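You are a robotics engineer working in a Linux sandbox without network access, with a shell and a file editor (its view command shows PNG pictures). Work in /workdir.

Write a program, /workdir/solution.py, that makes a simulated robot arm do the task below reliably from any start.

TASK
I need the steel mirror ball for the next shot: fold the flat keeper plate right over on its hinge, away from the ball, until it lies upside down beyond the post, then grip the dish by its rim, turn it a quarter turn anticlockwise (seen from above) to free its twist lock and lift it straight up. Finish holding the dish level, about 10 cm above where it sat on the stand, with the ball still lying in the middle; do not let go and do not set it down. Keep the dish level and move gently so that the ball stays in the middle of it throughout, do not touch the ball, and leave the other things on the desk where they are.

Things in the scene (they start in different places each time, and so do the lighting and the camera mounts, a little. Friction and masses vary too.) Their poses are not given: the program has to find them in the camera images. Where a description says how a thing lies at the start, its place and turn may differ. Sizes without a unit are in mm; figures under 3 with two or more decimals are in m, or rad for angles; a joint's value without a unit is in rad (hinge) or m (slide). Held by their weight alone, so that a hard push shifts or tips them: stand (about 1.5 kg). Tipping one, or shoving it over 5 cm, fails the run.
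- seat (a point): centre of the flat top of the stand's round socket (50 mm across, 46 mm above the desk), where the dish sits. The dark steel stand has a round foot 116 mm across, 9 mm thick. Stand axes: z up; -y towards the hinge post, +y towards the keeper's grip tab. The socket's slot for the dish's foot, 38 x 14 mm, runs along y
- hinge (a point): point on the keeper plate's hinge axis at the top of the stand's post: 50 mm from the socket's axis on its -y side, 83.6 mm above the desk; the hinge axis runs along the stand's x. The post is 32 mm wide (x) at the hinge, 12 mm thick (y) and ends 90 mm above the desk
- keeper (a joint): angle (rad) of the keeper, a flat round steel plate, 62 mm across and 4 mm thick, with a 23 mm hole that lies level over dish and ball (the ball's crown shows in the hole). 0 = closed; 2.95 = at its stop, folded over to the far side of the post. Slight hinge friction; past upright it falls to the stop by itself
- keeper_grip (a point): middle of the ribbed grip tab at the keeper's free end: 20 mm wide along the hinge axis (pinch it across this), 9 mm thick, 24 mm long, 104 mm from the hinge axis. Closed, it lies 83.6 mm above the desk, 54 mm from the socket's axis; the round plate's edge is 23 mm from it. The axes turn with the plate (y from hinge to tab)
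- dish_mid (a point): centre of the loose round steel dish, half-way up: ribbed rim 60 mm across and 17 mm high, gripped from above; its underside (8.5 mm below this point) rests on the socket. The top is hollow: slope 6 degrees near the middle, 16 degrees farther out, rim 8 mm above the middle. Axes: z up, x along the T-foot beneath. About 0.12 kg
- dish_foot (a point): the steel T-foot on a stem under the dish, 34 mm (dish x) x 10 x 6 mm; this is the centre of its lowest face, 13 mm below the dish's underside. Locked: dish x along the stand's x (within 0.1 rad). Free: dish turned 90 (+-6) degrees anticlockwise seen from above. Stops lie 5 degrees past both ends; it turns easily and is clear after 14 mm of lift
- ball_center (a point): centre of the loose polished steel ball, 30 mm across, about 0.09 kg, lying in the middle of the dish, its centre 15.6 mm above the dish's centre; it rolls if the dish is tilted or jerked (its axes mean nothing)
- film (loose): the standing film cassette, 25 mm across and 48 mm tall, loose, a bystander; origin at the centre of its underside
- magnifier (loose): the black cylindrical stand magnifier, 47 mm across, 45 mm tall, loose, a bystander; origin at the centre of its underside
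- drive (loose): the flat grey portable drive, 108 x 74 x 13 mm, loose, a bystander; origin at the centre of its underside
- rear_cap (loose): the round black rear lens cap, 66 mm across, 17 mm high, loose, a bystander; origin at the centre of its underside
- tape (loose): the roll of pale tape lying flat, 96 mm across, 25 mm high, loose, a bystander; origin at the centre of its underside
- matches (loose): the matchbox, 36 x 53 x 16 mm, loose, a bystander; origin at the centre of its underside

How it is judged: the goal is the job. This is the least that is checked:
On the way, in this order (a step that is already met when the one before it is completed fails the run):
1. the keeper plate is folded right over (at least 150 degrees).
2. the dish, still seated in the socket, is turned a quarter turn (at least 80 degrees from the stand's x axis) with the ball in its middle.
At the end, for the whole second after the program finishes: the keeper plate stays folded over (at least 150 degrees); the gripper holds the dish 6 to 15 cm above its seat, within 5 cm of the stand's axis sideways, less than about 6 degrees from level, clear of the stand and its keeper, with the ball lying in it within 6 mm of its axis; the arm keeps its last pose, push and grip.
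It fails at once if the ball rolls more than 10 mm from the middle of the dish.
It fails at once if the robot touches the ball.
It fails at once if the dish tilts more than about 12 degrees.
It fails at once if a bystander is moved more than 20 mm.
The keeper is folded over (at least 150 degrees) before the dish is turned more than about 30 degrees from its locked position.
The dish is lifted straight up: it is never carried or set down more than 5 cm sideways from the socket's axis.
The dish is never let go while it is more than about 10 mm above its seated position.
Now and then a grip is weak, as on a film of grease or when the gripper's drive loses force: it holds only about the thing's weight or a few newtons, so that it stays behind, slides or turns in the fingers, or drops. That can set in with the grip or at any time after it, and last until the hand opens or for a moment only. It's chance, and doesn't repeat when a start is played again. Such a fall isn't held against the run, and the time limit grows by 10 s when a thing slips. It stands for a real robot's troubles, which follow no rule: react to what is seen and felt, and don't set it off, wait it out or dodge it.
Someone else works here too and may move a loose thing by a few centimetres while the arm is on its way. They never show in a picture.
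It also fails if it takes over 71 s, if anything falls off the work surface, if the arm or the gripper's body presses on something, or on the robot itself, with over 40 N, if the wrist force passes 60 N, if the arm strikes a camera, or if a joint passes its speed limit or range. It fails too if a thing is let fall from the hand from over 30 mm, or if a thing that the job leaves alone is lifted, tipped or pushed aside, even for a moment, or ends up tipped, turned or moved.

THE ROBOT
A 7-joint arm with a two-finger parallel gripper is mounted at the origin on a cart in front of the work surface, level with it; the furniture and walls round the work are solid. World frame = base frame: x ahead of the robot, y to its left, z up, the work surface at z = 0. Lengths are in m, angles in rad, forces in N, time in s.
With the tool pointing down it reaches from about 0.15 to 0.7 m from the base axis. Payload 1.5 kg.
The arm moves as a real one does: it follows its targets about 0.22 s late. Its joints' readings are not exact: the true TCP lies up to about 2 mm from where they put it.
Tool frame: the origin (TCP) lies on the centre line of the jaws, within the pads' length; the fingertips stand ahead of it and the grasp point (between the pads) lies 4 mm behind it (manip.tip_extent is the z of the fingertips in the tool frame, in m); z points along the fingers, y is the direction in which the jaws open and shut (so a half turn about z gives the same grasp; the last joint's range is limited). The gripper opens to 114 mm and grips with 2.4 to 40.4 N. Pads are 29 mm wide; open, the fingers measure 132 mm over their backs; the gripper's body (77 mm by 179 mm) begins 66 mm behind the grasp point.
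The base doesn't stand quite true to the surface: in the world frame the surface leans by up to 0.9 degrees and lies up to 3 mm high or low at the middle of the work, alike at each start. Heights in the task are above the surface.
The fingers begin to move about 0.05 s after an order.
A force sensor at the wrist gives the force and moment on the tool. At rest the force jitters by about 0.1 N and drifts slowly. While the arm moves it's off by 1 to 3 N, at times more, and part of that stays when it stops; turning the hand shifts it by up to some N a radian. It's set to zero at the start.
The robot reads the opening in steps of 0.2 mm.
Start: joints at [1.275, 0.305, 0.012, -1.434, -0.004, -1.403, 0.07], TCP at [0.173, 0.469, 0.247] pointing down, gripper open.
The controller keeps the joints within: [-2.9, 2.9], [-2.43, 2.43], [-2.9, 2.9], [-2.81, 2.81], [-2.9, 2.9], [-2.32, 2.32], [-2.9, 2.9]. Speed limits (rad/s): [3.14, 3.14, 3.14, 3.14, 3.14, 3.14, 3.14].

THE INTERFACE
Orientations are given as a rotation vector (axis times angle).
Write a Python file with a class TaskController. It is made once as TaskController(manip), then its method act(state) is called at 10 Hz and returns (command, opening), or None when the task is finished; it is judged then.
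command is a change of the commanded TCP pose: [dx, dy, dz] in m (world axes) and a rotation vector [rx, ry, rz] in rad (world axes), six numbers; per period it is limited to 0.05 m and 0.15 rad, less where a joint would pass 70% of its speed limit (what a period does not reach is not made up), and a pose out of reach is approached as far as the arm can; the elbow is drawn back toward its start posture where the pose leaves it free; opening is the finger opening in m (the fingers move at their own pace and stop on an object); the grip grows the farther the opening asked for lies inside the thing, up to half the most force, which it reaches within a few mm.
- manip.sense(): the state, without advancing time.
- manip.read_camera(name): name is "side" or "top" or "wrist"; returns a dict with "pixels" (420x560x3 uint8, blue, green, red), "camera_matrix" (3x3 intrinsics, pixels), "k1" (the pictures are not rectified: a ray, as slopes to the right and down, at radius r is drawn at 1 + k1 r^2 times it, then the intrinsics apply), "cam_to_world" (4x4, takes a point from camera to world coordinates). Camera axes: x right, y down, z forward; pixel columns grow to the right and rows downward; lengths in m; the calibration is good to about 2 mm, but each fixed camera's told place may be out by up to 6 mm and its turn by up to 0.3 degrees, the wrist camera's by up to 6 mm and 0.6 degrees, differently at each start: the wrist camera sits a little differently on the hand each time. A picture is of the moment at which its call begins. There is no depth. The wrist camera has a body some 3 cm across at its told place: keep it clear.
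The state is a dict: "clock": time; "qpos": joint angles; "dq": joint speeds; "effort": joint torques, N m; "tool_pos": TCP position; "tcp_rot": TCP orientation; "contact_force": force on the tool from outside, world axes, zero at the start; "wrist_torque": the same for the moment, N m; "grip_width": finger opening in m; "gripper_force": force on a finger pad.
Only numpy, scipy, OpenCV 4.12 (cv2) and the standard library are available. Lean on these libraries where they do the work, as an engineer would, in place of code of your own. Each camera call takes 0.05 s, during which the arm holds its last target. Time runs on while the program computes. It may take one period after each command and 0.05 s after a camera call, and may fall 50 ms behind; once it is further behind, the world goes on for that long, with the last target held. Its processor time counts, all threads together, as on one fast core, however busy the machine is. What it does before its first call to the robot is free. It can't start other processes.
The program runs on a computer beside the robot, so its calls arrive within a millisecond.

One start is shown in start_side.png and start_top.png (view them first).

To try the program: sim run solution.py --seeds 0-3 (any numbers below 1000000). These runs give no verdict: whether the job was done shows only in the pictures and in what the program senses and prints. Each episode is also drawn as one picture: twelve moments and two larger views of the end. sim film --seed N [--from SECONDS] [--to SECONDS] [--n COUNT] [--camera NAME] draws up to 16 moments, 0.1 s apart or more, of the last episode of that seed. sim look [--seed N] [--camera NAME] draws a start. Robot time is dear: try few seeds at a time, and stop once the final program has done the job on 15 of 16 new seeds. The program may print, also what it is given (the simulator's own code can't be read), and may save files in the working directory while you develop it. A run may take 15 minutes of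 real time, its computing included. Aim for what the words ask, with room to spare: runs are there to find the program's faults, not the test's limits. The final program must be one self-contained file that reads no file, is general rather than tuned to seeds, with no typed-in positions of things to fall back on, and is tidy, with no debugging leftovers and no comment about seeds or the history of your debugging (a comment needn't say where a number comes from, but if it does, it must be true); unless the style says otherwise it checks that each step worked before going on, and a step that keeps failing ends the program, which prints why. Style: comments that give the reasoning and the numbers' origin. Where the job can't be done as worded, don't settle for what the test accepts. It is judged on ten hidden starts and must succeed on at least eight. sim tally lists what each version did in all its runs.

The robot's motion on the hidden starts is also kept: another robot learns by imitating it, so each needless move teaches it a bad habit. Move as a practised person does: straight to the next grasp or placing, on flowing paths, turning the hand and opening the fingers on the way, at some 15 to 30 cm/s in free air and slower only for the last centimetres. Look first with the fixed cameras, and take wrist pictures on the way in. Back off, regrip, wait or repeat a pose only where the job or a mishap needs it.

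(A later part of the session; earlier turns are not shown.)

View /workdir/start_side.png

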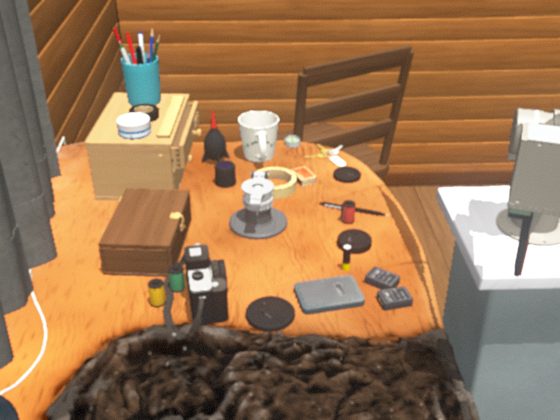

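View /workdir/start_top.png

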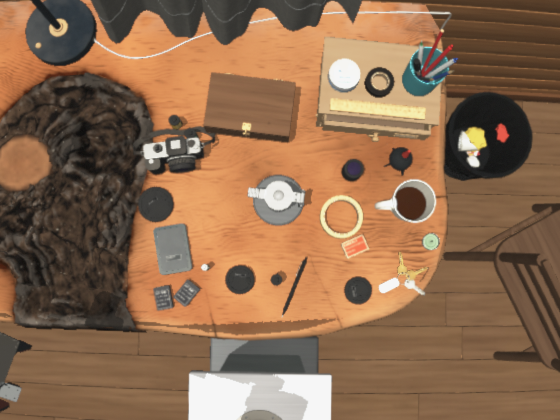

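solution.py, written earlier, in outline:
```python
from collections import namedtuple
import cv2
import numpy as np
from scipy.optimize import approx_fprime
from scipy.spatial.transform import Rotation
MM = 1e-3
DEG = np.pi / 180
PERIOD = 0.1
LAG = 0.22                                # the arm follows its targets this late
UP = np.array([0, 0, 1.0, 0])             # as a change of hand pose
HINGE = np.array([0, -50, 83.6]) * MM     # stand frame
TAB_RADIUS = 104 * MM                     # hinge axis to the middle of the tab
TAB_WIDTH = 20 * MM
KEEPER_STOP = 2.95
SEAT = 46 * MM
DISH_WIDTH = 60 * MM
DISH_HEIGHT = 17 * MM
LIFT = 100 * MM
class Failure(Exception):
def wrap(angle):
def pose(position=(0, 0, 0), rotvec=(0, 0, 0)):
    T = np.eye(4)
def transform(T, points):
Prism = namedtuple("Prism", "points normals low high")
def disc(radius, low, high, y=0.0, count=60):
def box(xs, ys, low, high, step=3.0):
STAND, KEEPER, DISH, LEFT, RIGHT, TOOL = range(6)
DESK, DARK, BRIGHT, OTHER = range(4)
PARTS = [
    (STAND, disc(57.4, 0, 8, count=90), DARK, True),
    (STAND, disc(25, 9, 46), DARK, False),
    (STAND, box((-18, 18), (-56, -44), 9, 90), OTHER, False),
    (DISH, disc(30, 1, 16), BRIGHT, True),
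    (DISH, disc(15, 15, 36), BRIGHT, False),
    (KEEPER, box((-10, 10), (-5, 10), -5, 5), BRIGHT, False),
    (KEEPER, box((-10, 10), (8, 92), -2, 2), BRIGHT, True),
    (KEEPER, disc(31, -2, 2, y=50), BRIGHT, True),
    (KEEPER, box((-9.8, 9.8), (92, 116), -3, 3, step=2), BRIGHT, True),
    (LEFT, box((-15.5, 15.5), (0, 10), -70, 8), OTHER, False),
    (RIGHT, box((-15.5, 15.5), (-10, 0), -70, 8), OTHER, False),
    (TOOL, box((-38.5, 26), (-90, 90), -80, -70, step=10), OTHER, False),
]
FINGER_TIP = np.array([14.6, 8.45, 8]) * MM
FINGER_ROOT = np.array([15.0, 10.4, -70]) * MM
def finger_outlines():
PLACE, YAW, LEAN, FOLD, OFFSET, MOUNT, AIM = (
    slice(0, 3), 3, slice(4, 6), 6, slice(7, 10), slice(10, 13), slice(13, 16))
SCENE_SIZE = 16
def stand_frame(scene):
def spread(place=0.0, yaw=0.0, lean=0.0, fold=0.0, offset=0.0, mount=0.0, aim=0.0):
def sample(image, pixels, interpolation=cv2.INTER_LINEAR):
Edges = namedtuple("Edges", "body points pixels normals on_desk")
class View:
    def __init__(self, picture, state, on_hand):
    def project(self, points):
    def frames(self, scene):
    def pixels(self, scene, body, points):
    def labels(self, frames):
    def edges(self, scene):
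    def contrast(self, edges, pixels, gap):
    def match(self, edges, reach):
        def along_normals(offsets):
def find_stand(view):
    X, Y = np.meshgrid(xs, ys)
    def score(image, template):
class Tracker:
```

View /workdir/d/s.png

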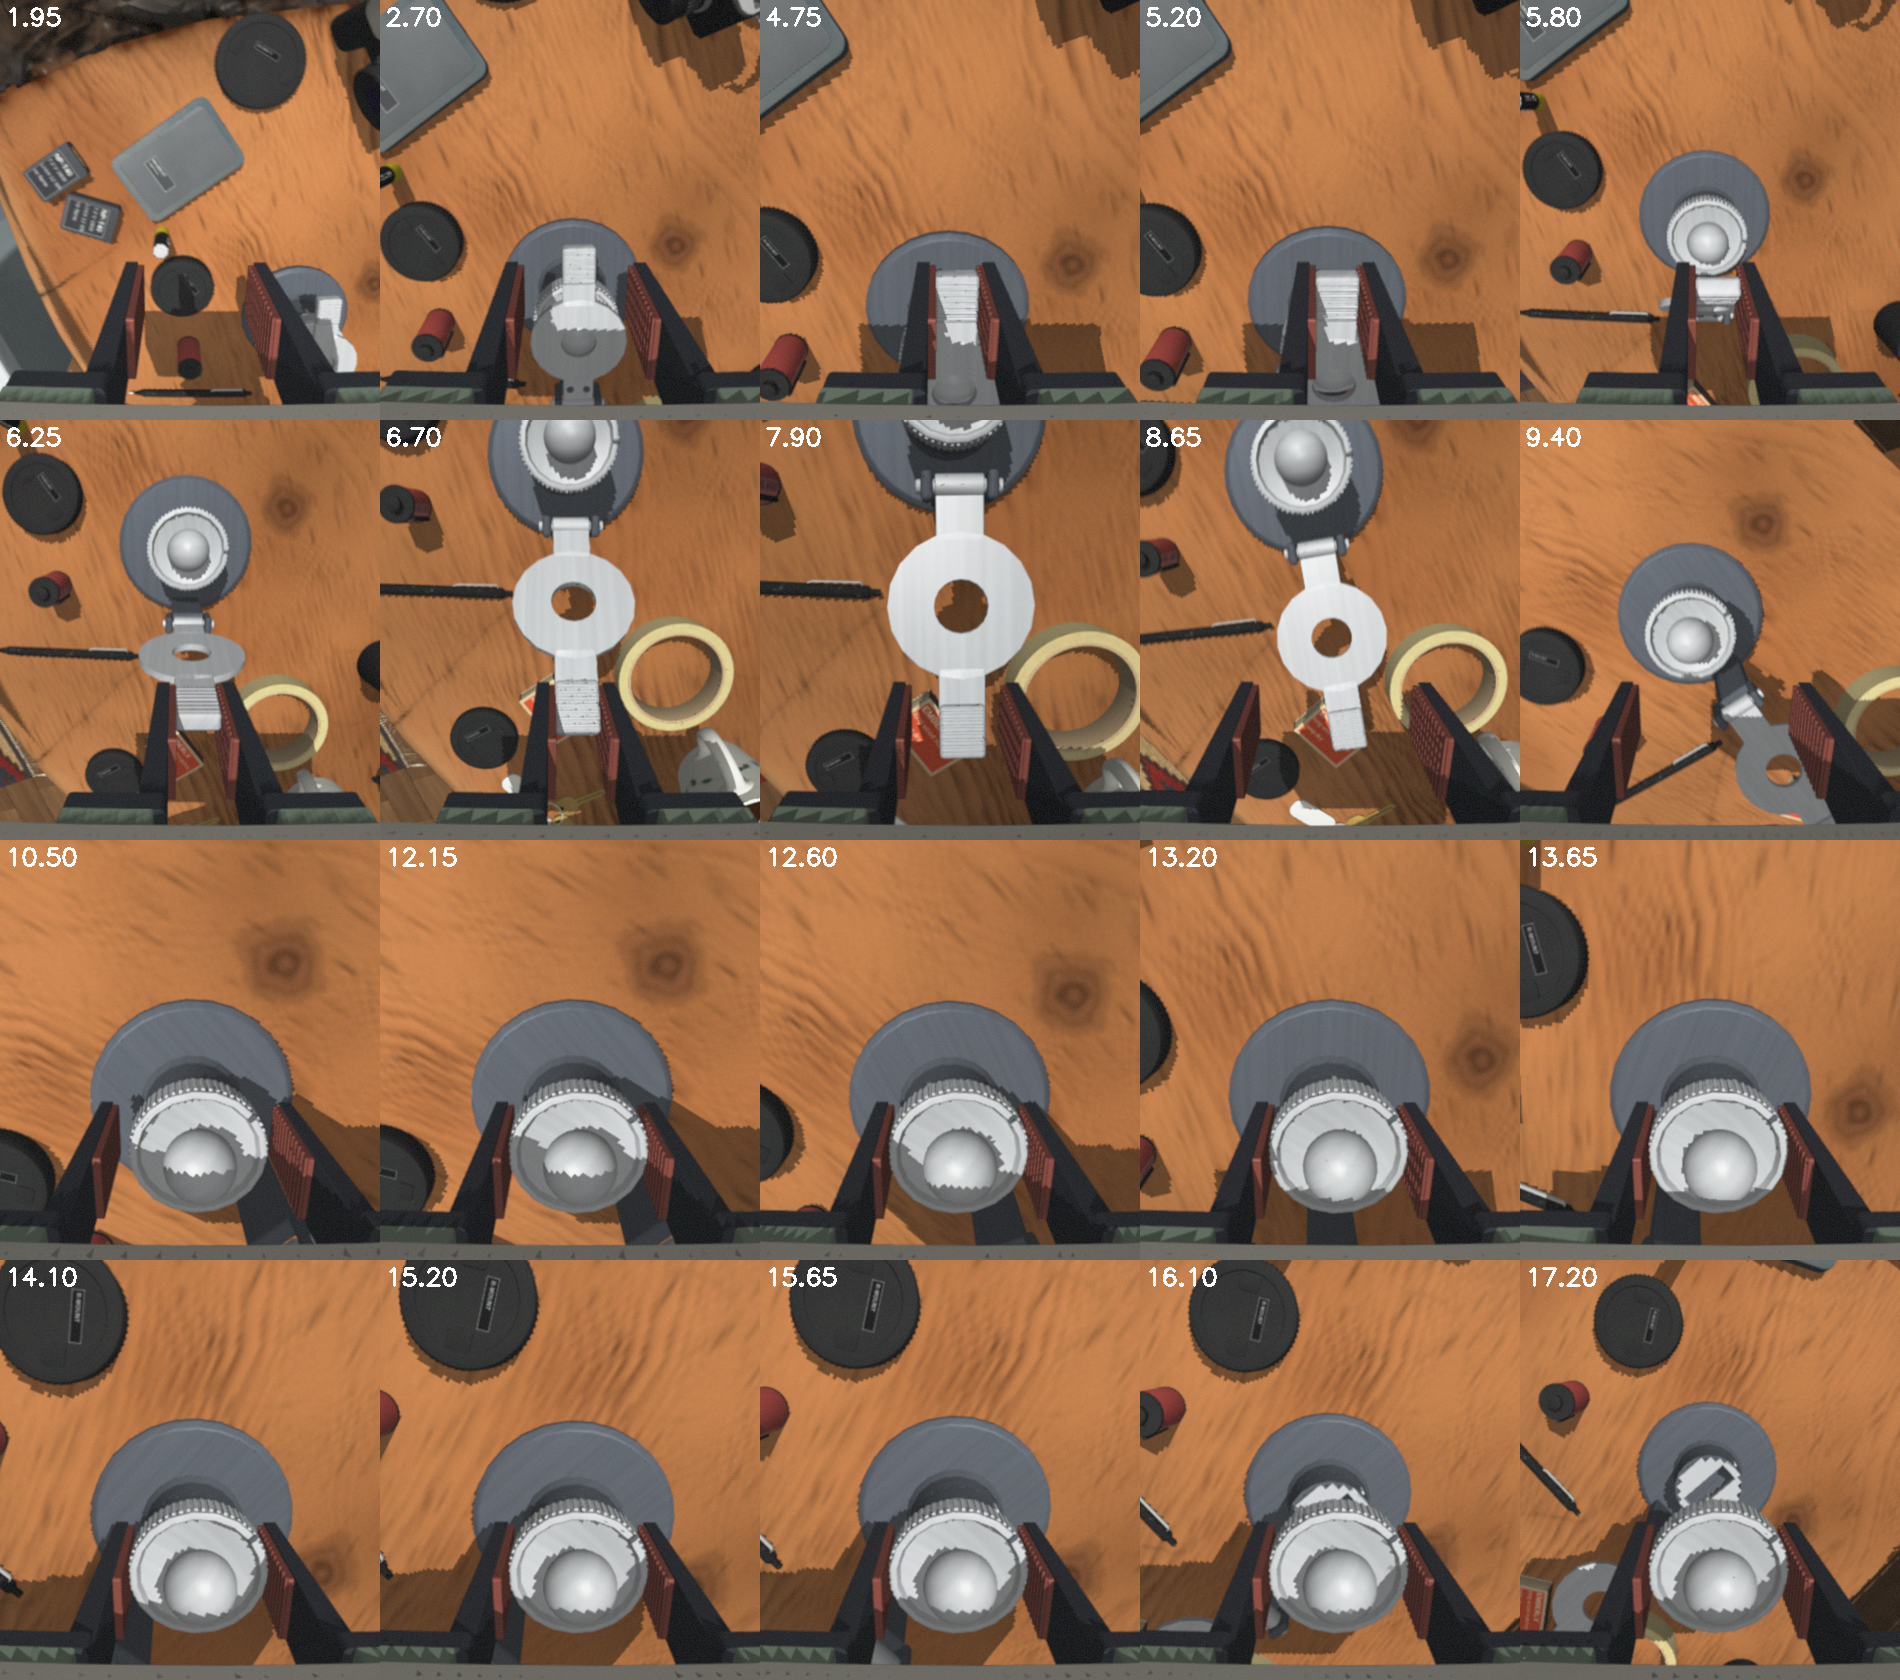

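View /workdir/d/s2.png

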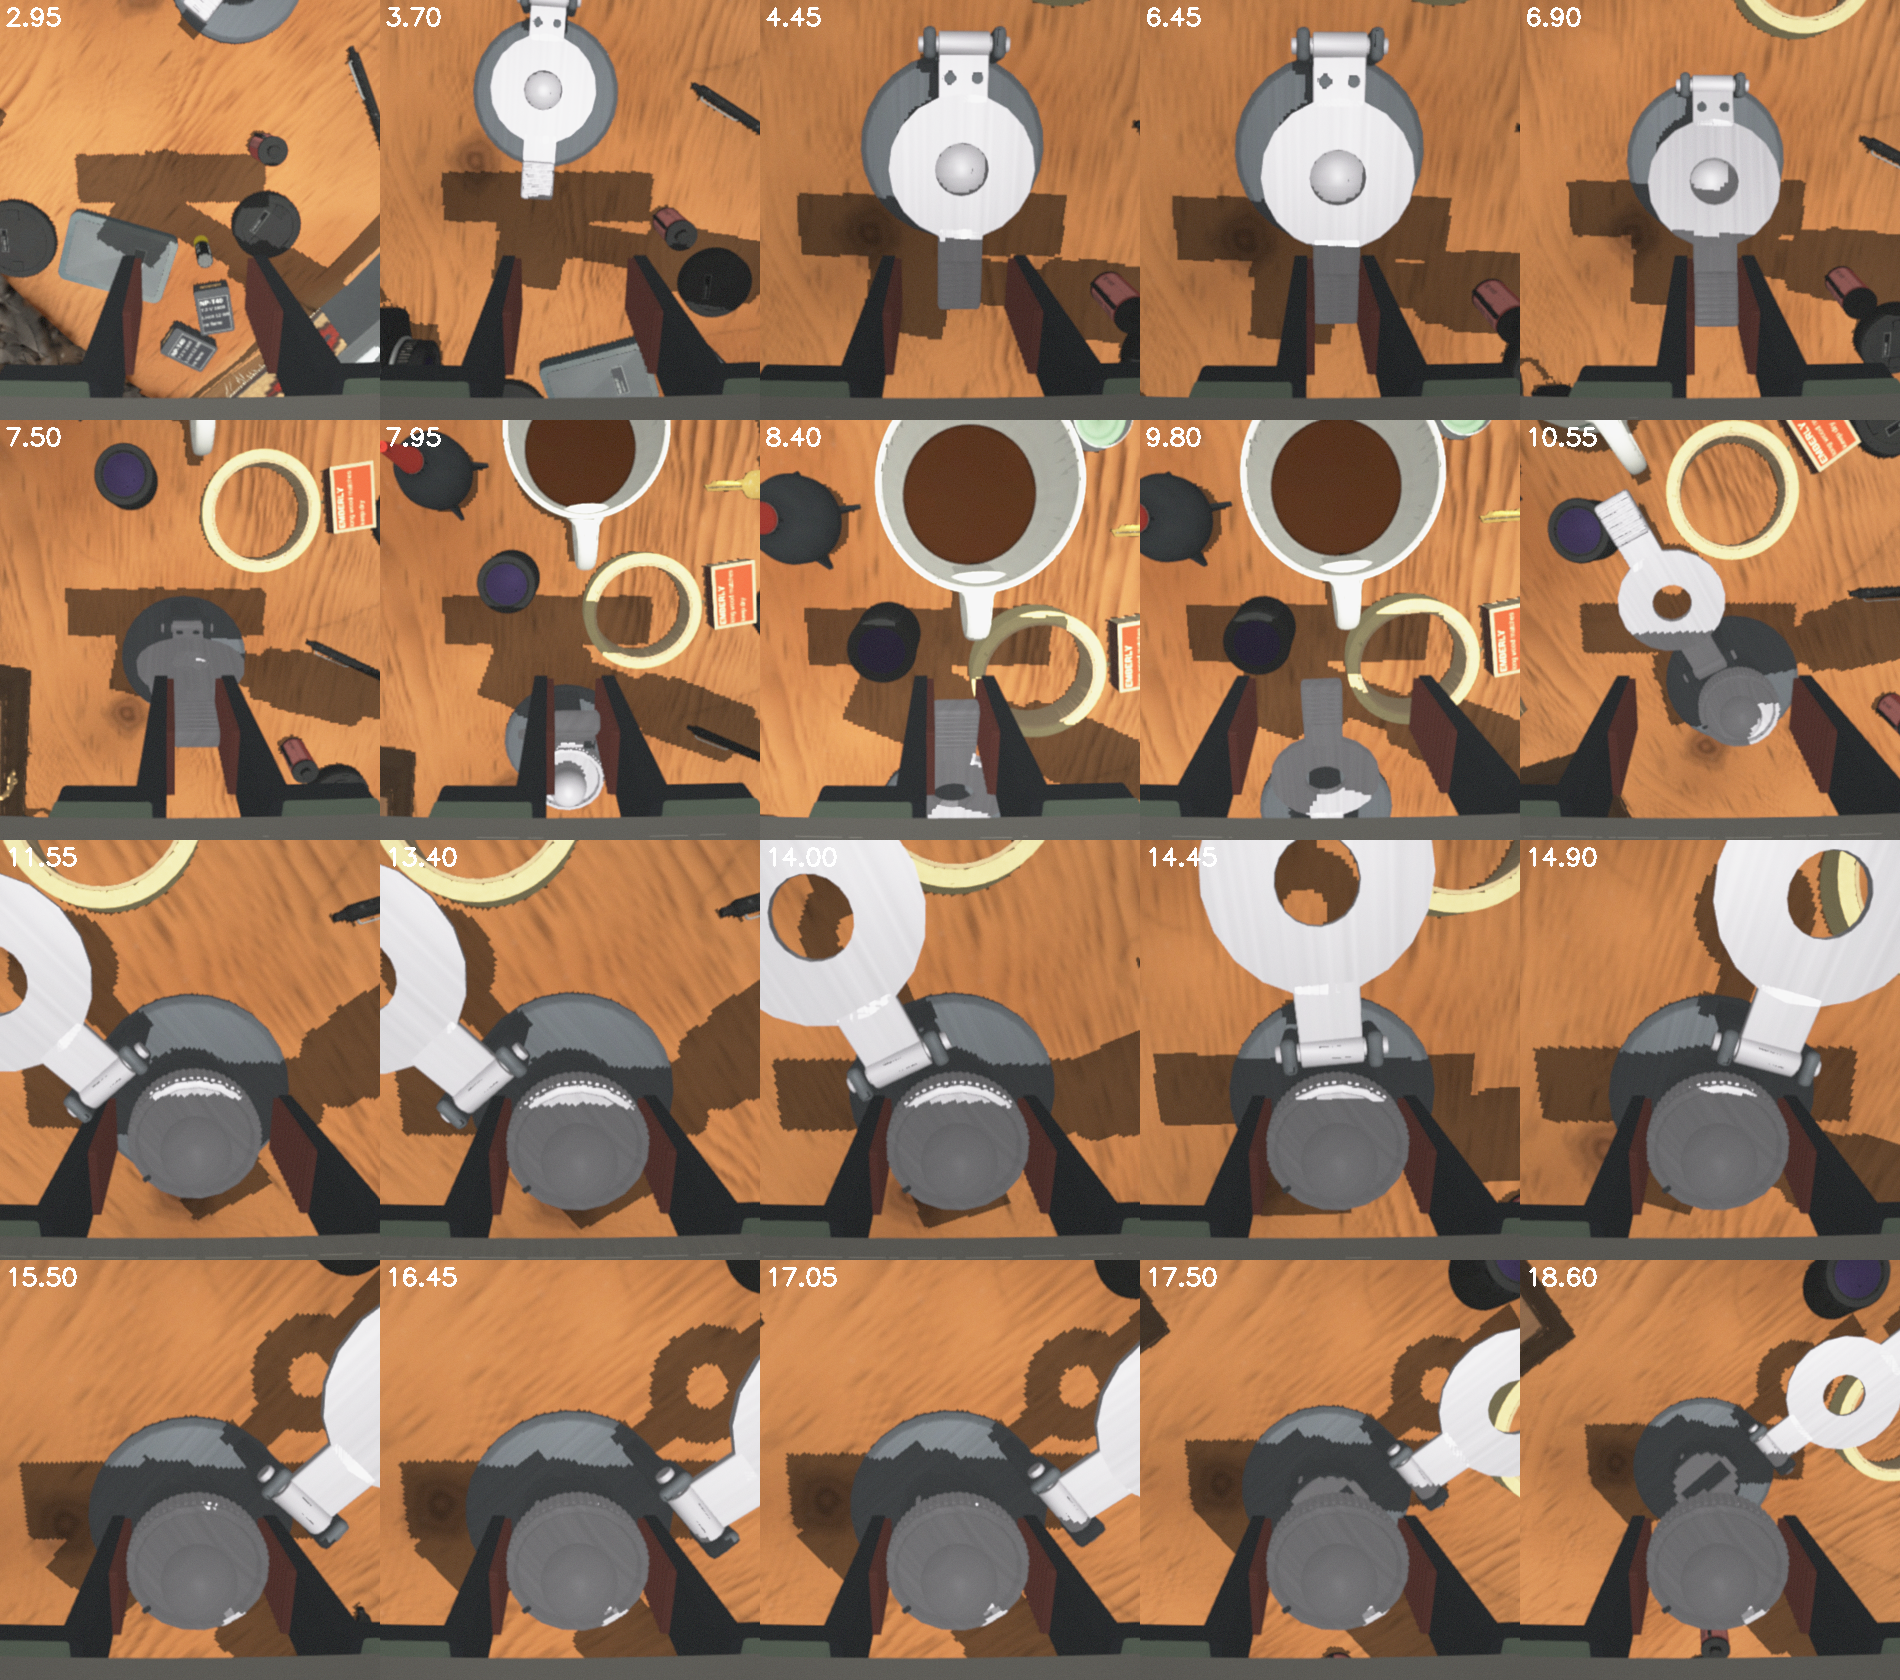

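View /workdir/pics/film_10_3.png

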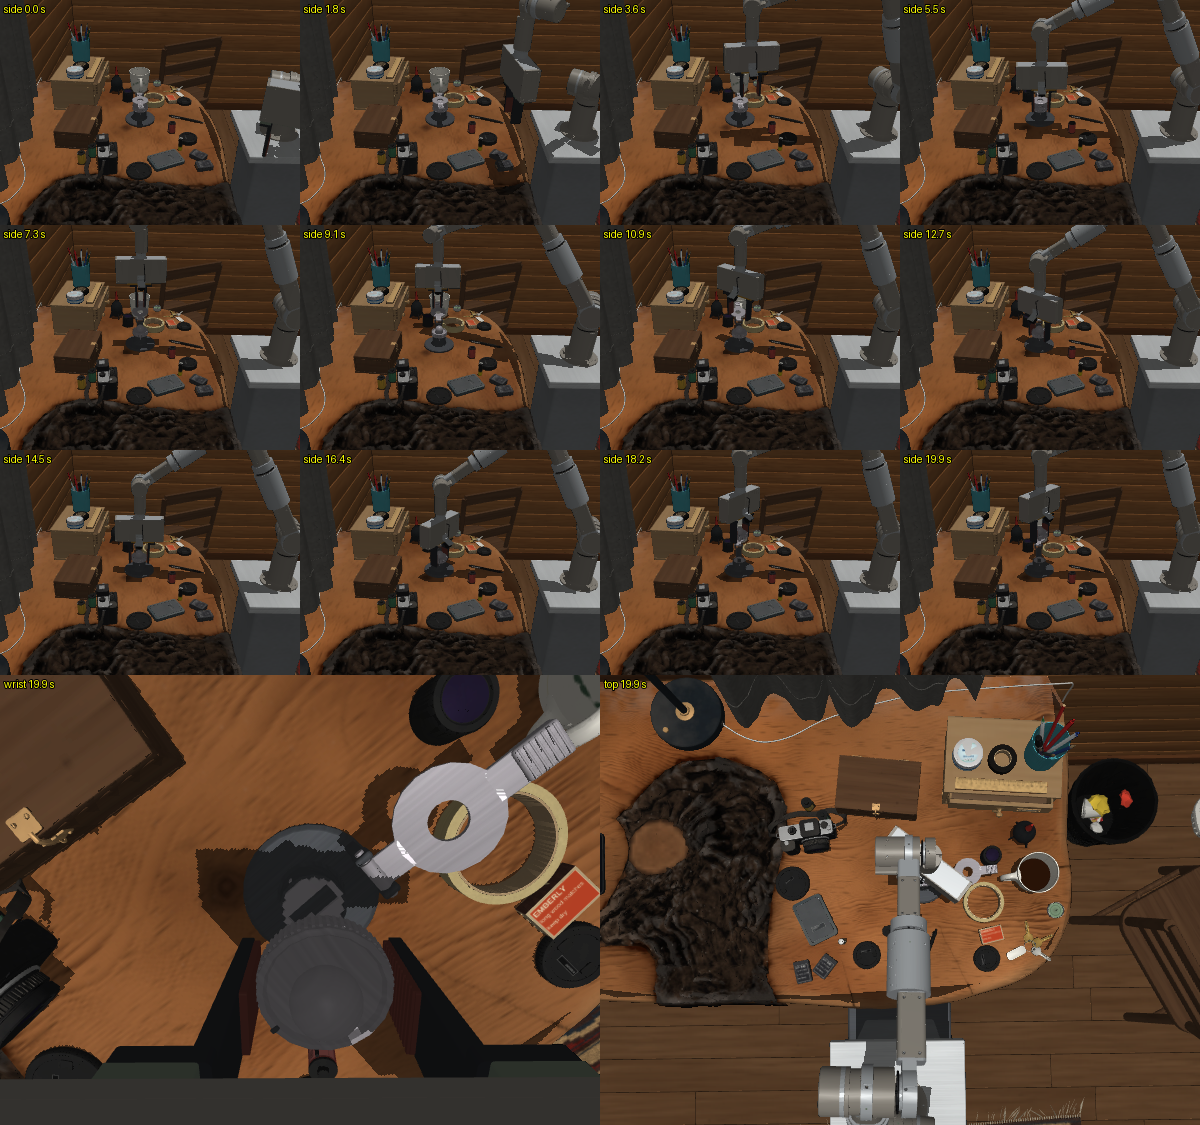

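```bash
cd /workdir; cat > t1.py <<'E'
import pickle
from solution import *
from scipy.optimize import least_squares
from scipy.signal import lfilter
np.set_printoptions(precision=2,suppress=True,linewidth=220)
rows=[]
for f,t0 in (('d/r_1226.pkl',9),('d/r_6433.pkl',10.5)):
    pics,log=pickle.load(open(f,'rb'))
    for p,q in zip(pics[1:],pics[2:]):
        if not np.allclose(p[3],q[3]) or p[0]['clock']<5: print('%.2f'%p[0]['clock'],q[3]*1e3,{k:round(float(v),2) for k,v in q[5].items()})
    sc=pics[-1][3]
    for p in [p for p in pics if t0<p[0]['clock']<t0+2.9][::2]:
        v=View(p[1],p[0],True)
        a,r=np.meshgrid(np.arange(-180,180,.25)*DEG,np.arange(33,20,-.15)*MM)
        rows.append(sample(p[1]['pixels'],v.pixels(sc,DISH,np.dstack([r*np.cos(a),r*np.sin(a),r*0+.017]))))
    t=np.array([l[0]['clock'] for l in log]);u=np.array([l[1][:3]+l[2][:3] for l in log]);y=np.array([l[0]['tool_pos'] for l in log])
    tt=np.arange(0,t[-1],.002); t1=t[1:]; kt=np.ravel(np.c_[t1-.0999,t1]);ku=np.stack([np.vstack([u[:1],u[:-2]]),u[:-1]],1).reshape(-1,3)
    def g(p,n):
        U=np.stack([np.interp(tt-p[0],kt,ku[:,i]) for i in range(3)],1)-u[0]
        for T in p[1:1+n]:
            a=np.exp(-.002/abs(T));U=lfilter([1-a],[1,-a],U,axis=0)
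        e=np.stack([np.interp(t,tt,U[:,i]) for i in range(3)],1)+u[0]-y
        return (e-np.median(e,0))[5:].ravel()*1e3
    for n in(0,1,2):
        r=least_squares(g,[.05,.1,.05][:n+1],args=(n,),diff_step=1e-2,loss='soft_l1');print(r.x*1e3,r.fun.reshape(-1,3).std(0),abs(r.fun).max())
    print('cpu',np.round([l[4] for l in log if l[4]>.05],2))
cv2.imwrite('d/s.png',np.vstack(rows))
E
python3 t1.py
```

View /workdir/d/s.png

```text
1.95 [ 488.88  -11.57   -0.84 -327.73    7.32   -0.74    1.03   -0.01   -0.1     0.     -0.58   -5.02   -0.96   -1.23   -0.34   -2.41] {0: 1.0, 1: 0.78}
2.20 [ 488.88  -11.57   -0.84 -327.73    7.32   -0.74    1.03   -0.01   -0.1     0.     -0.58   -5.02   -0.96   -1.23   -0.34   -2.41] {0: 1.0}
2.45 [ 487.58  -12.57   -1.03 -321.37   14.3    -0.42    1.15    0.21   -0.12    0.     -0.38   -5.56   -1.05   -4.22   -1.39   -2.74] {0: 1.0, 1: 0.71}
2.70 [ 486.76  -12.36   -0.87 -317.38   17.61   -0.97    1.43    0.16   -0.15    0.     -0.07   -5.8    -0.84   -5.56   -3.44   -2.68] {0: 1.0, 1: 0.92, 2: 0.73}
2.95 [ 486.04  -12.12   -0.69 -315.62   20.19   -0.73    1.77    0.07   -0.19    0.      0.12   -5.95   -0.72   -6.42   -4.71   -2.74] {0: 1.0, 1: 0.93}
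3.40 [ 485.89  -12.04   -0.71 -315.24   22.16   -1.35    2.29    0.08   -0.16    0.      0.14   -5.97   -0.69   -6.54   -4.86   -2.89] {0: 1.0, 1: 0.86}
4.75 [ 485.89  -12.04   -0.71 -315.24   22.16   -1.35    2.29    0.08   -0.16    0.      0.14   -5.97   -0.69   -6.54   -4.86   -2.89] {0: 1.0, 1: 0.86}
4.90 [ 485.89  -12.04   -0.71 -315.24   22.16   -1.35    2.29    0.08   -0.16    0.      0.14   -5.97   -0.69   -6.54   -4.86   -2.89] {0: 1.0, 1: 0.86}
7.55 [ 485.89  -12.04   -0.71 -315.24   22.16   -1.35 2950.      0.08   -0.16    0.      0.14   -5.97   -0.69   -6.54   -4.86   -2.89] {0: 1.0, 1: 0.86}
8.65 [ 487.49   -4.9    -0.2  -291.15   20.27    0.36 2933.03    0.08    0.06    0.01    0.17   -5.72   -0.96   -4.92   -5.04   -2.73] {0: 0.63, 1: 1.0, 2: 0.7}
8.90 [ 487.36   -5.45   -0.93 -290.15   18.53    1.91 2931.8     0.09    0.22    0.01    0.51   -5.38   -1.29   -2.78   -7.17   -2.37] {0: 1.0, 1: 0.97, 2: 0.85}
9.15 [ 487.53   -5.81   -1.14 -291.71   17.32    1.95 2931.96    0.07    0.26    0.01    0.56   -5.54   -1.19   -3.72   -7.43   -2.08] {0: 1.0, 1: 1.0, 2: 0.9}
9.40 [ 487.93   -6.25   -1.28 -292.25   16.4     1.29 2931.75    0.03    0.18    0.      0.52   -5.71   -1.07   -4.69   -7.03   -1.82] {0: 1.0, 2: 0.77}
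9.65 [ 487.95   -6.55   -1.34 -291.91   15.77    0.94 2932.06   -0.05    0.12   -0.      0.45   -5.8    -1.01   -5.23   -6.65   -1.93] {0: 1.0, 2: 0.78}
9.90 [ 487.9    -6.71   -1.28 -291.68   15.6     0.56 2931.93   -0.14   -0.     -0.      0.41   -5.83   -0.98   -5.45   -6.34   -1.96] {0: 1.0, 2: 0.73}
10.15 [ 487.88   -6.75   -1.11 -291.57   15.55    0.25 2931.9    -0.25   -0.11    0.      0.37   -5.85   -0.97   -5.55   -6.13   -1.97] {0: 1.0, 2: 0.78}
10.50 [ 487.91   -6.73   -0.9  -291.57   15.63    0.01 2931.86   -0.35   -0.17    0.01    0.36   -5.84   -0.98   -5.48   -6.02   -1.97] {0: 1.0, 2: 0.86}
[215.18] [1.44 1.78 1.59] 9.528346532120619
[108.07 109.33] [1.3  1.77 1.55] 9.528509065518485
[78.26 70.55 69.2 ] [1.32 1.71 1.48] 9.523171538056138
cpu [0.19 0.06 0.19 0.19 0.08 0.08 0.12 0.27 0.27 0.27 0.09 0.09 0.09 0.08 0.09 0.06 0.07 0.07]
2.95 [530.29 -70.64   0.2   57.98  15.07   1.08   1.48   0.     0.     0.    -0.42   0.07   0.65   4.94   3.67   1.18] {0: 1.0, 1: 0.9}
3.20 [529.16 -70.64  -0.44  64.85  16.2    2.28   0.93   0.14  -0.44   0.     0.06  -0.54   1.99   3.72   1.76   5.41] {0: 1.0, 1: 1.0}
3.45 [528.21 -70.49  -1.42  70.97  15.73   6.07   1.6    0.12  -0.4    0.     0.1   -1.06   2.5    0.91   1.9    6.41] {0: 1.0, 1: 0.99}
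3.70 [527.54 -70.64  -1.78  73.63  14.03   7.8    2.83   0.1   -0.37   0.    -0.08  -1.34   2.79  -0.74   3.32   6.73] {0: 1.0, 1: 1.0}
3.95 [527.17 -70.93  -1.92  75.    12.26   8.39   5.12   0.09  -0.37   0.    -0.19  -1.39   2.92  -1.08   4.21   6.76] {0: 1.0, 1: 0.97}
4.20 [527.11 -71.16  -1.95  76.06  10.92   8.32   7.37   0.13  -0.47   0.    -0.29  -1.37   3.02  -0.95   4.7    6.12] {0: 0.94, 1: 0.97}
4.45 [527.08 -71.3   -1.98  76.42  10.11   8.25   8.61   0.36  -0.78   0.    -0.35  -1.35   3.08  -0.85   5.02   5.63] {0: 0.98, 1: 0.95}
4.80 [527.1  -71.3   -2.    76.83   9.66   8.23   9.53   0.5   -0.95  -0.    -0.39  -1.36   3.13  -0.94   5.21   5.29] {0: 0.98, 1: 0.99}
8.95 [ 527.1   -71.3    -2.     76.83    9.66    8.23 2950.      0.5    -0.95   -0.     -0.39   -1.36    3.13   -0.94    5.21    5.29] {0: 0.98, 1: 0.99}
9.30 [ 527.98  -70.81   -1.86   87.5     8.79    8.15 2931.49    0.5    -0.95   -0.     -0.42   -1.24    3.14   -0.22    5.32    4.84] {1: 0.64}
9.55 [ 527.99  -65.22   -1.82   83.96    8.71    8.2  2926.72    0.5    -0.95   -0.     -0.48   -1.24    3.16   -0.19    5.54    4.35] {1: 0.92}
9.80 [ 528.65  -65.27   -1.58   80.53    8.31    7.94 2926.01    0.5    -0.95   -0.     -0.47   -1.18    3.09    0.24    5.37    4.16] {1: 0.9}
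10.05 [ 528.91  -64.71   -1.4    80.53    8.03    7.62 2931.27    0.5    -0.95   -0.     -0.42   -1.13    3.02    0.57    5.04    4.23] {1: 0.88}
10.30 [ 529.31  -64.42   -1.23   80.99    7.81    7.21 2934.67    0.74   -0.77    0.     -0.35   -1.09    2.94    0.84    4.6     4.34] {0: 1.0, 1: 0.9}
10.55 [ 529.47  -64.34   -1.27   82.33    7.66    7.16 2935.1     0.66   -0.55    0.01   -0.36   -1.1     2.93    0.84    4.59    4.23] {0: 1.0, 1: 0.83, 2: 0.77}
10.80 [ 529.63  -64.49   -1.52   83.65    7.16    7.27 2934.66    0.5    -0.33    0.01   -0.39   -1.08    2.9     0.96    4.78    4.12] {0: 1.0, 1: 0.8, 2: 0.9}
11.05 [ 529.76  -64.61   -1.73   83.31    6.92    7.46 2935.7     0.46   -0.1    -0.     -0.41   -1.11    2.92    0.88    4.88    4.07] {0: 1.0, 1: 0.8, 2: 0.88}
11.30 [ 529.82  -64.65   -1.71   83.98    7.16    7.6  2936.63    0.54    0.09   -0.01   -0.41   -1.17    2.96    0.52    4.9     4.02] {0: 1.0, 1: 0.79, 2: 0.86}
11.55 [ 529.8   -64.76   -1.47   83.62    7.28    7.73 2938.17    0.61    0.25   -0.01   -0.41   -1.2     2.99    0.28    4.91    4.01] {0: 1.0, 1: 0.98, 2: 0.91}
11.90 [ 529.82  -64.82   -1.33   83.76    7.55    7.78 2938.81    0.67    0.38   -0.01   -0.4    -1.25    3.01    0.01    4.84    4.01] {0: 1.0, 1: 0.98, 2: 0.89}
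[214.61] [1.49 1.73 1.62] 8.104209193699702
[109.18 107.28] [1.45 1.68 1.63] 7.010986907387496
[83.36 66.87 66.93] [1.46 1.64 1.56] 7.023022862311594
cpu [0.18 0.2  0.1  0.11 0.09 0.11 0.1  0.09 0.08 0.1  0.2  0.09 0.09 0.1  0.1  0.1  0.11 0.1  0.1  0.1 ]
```

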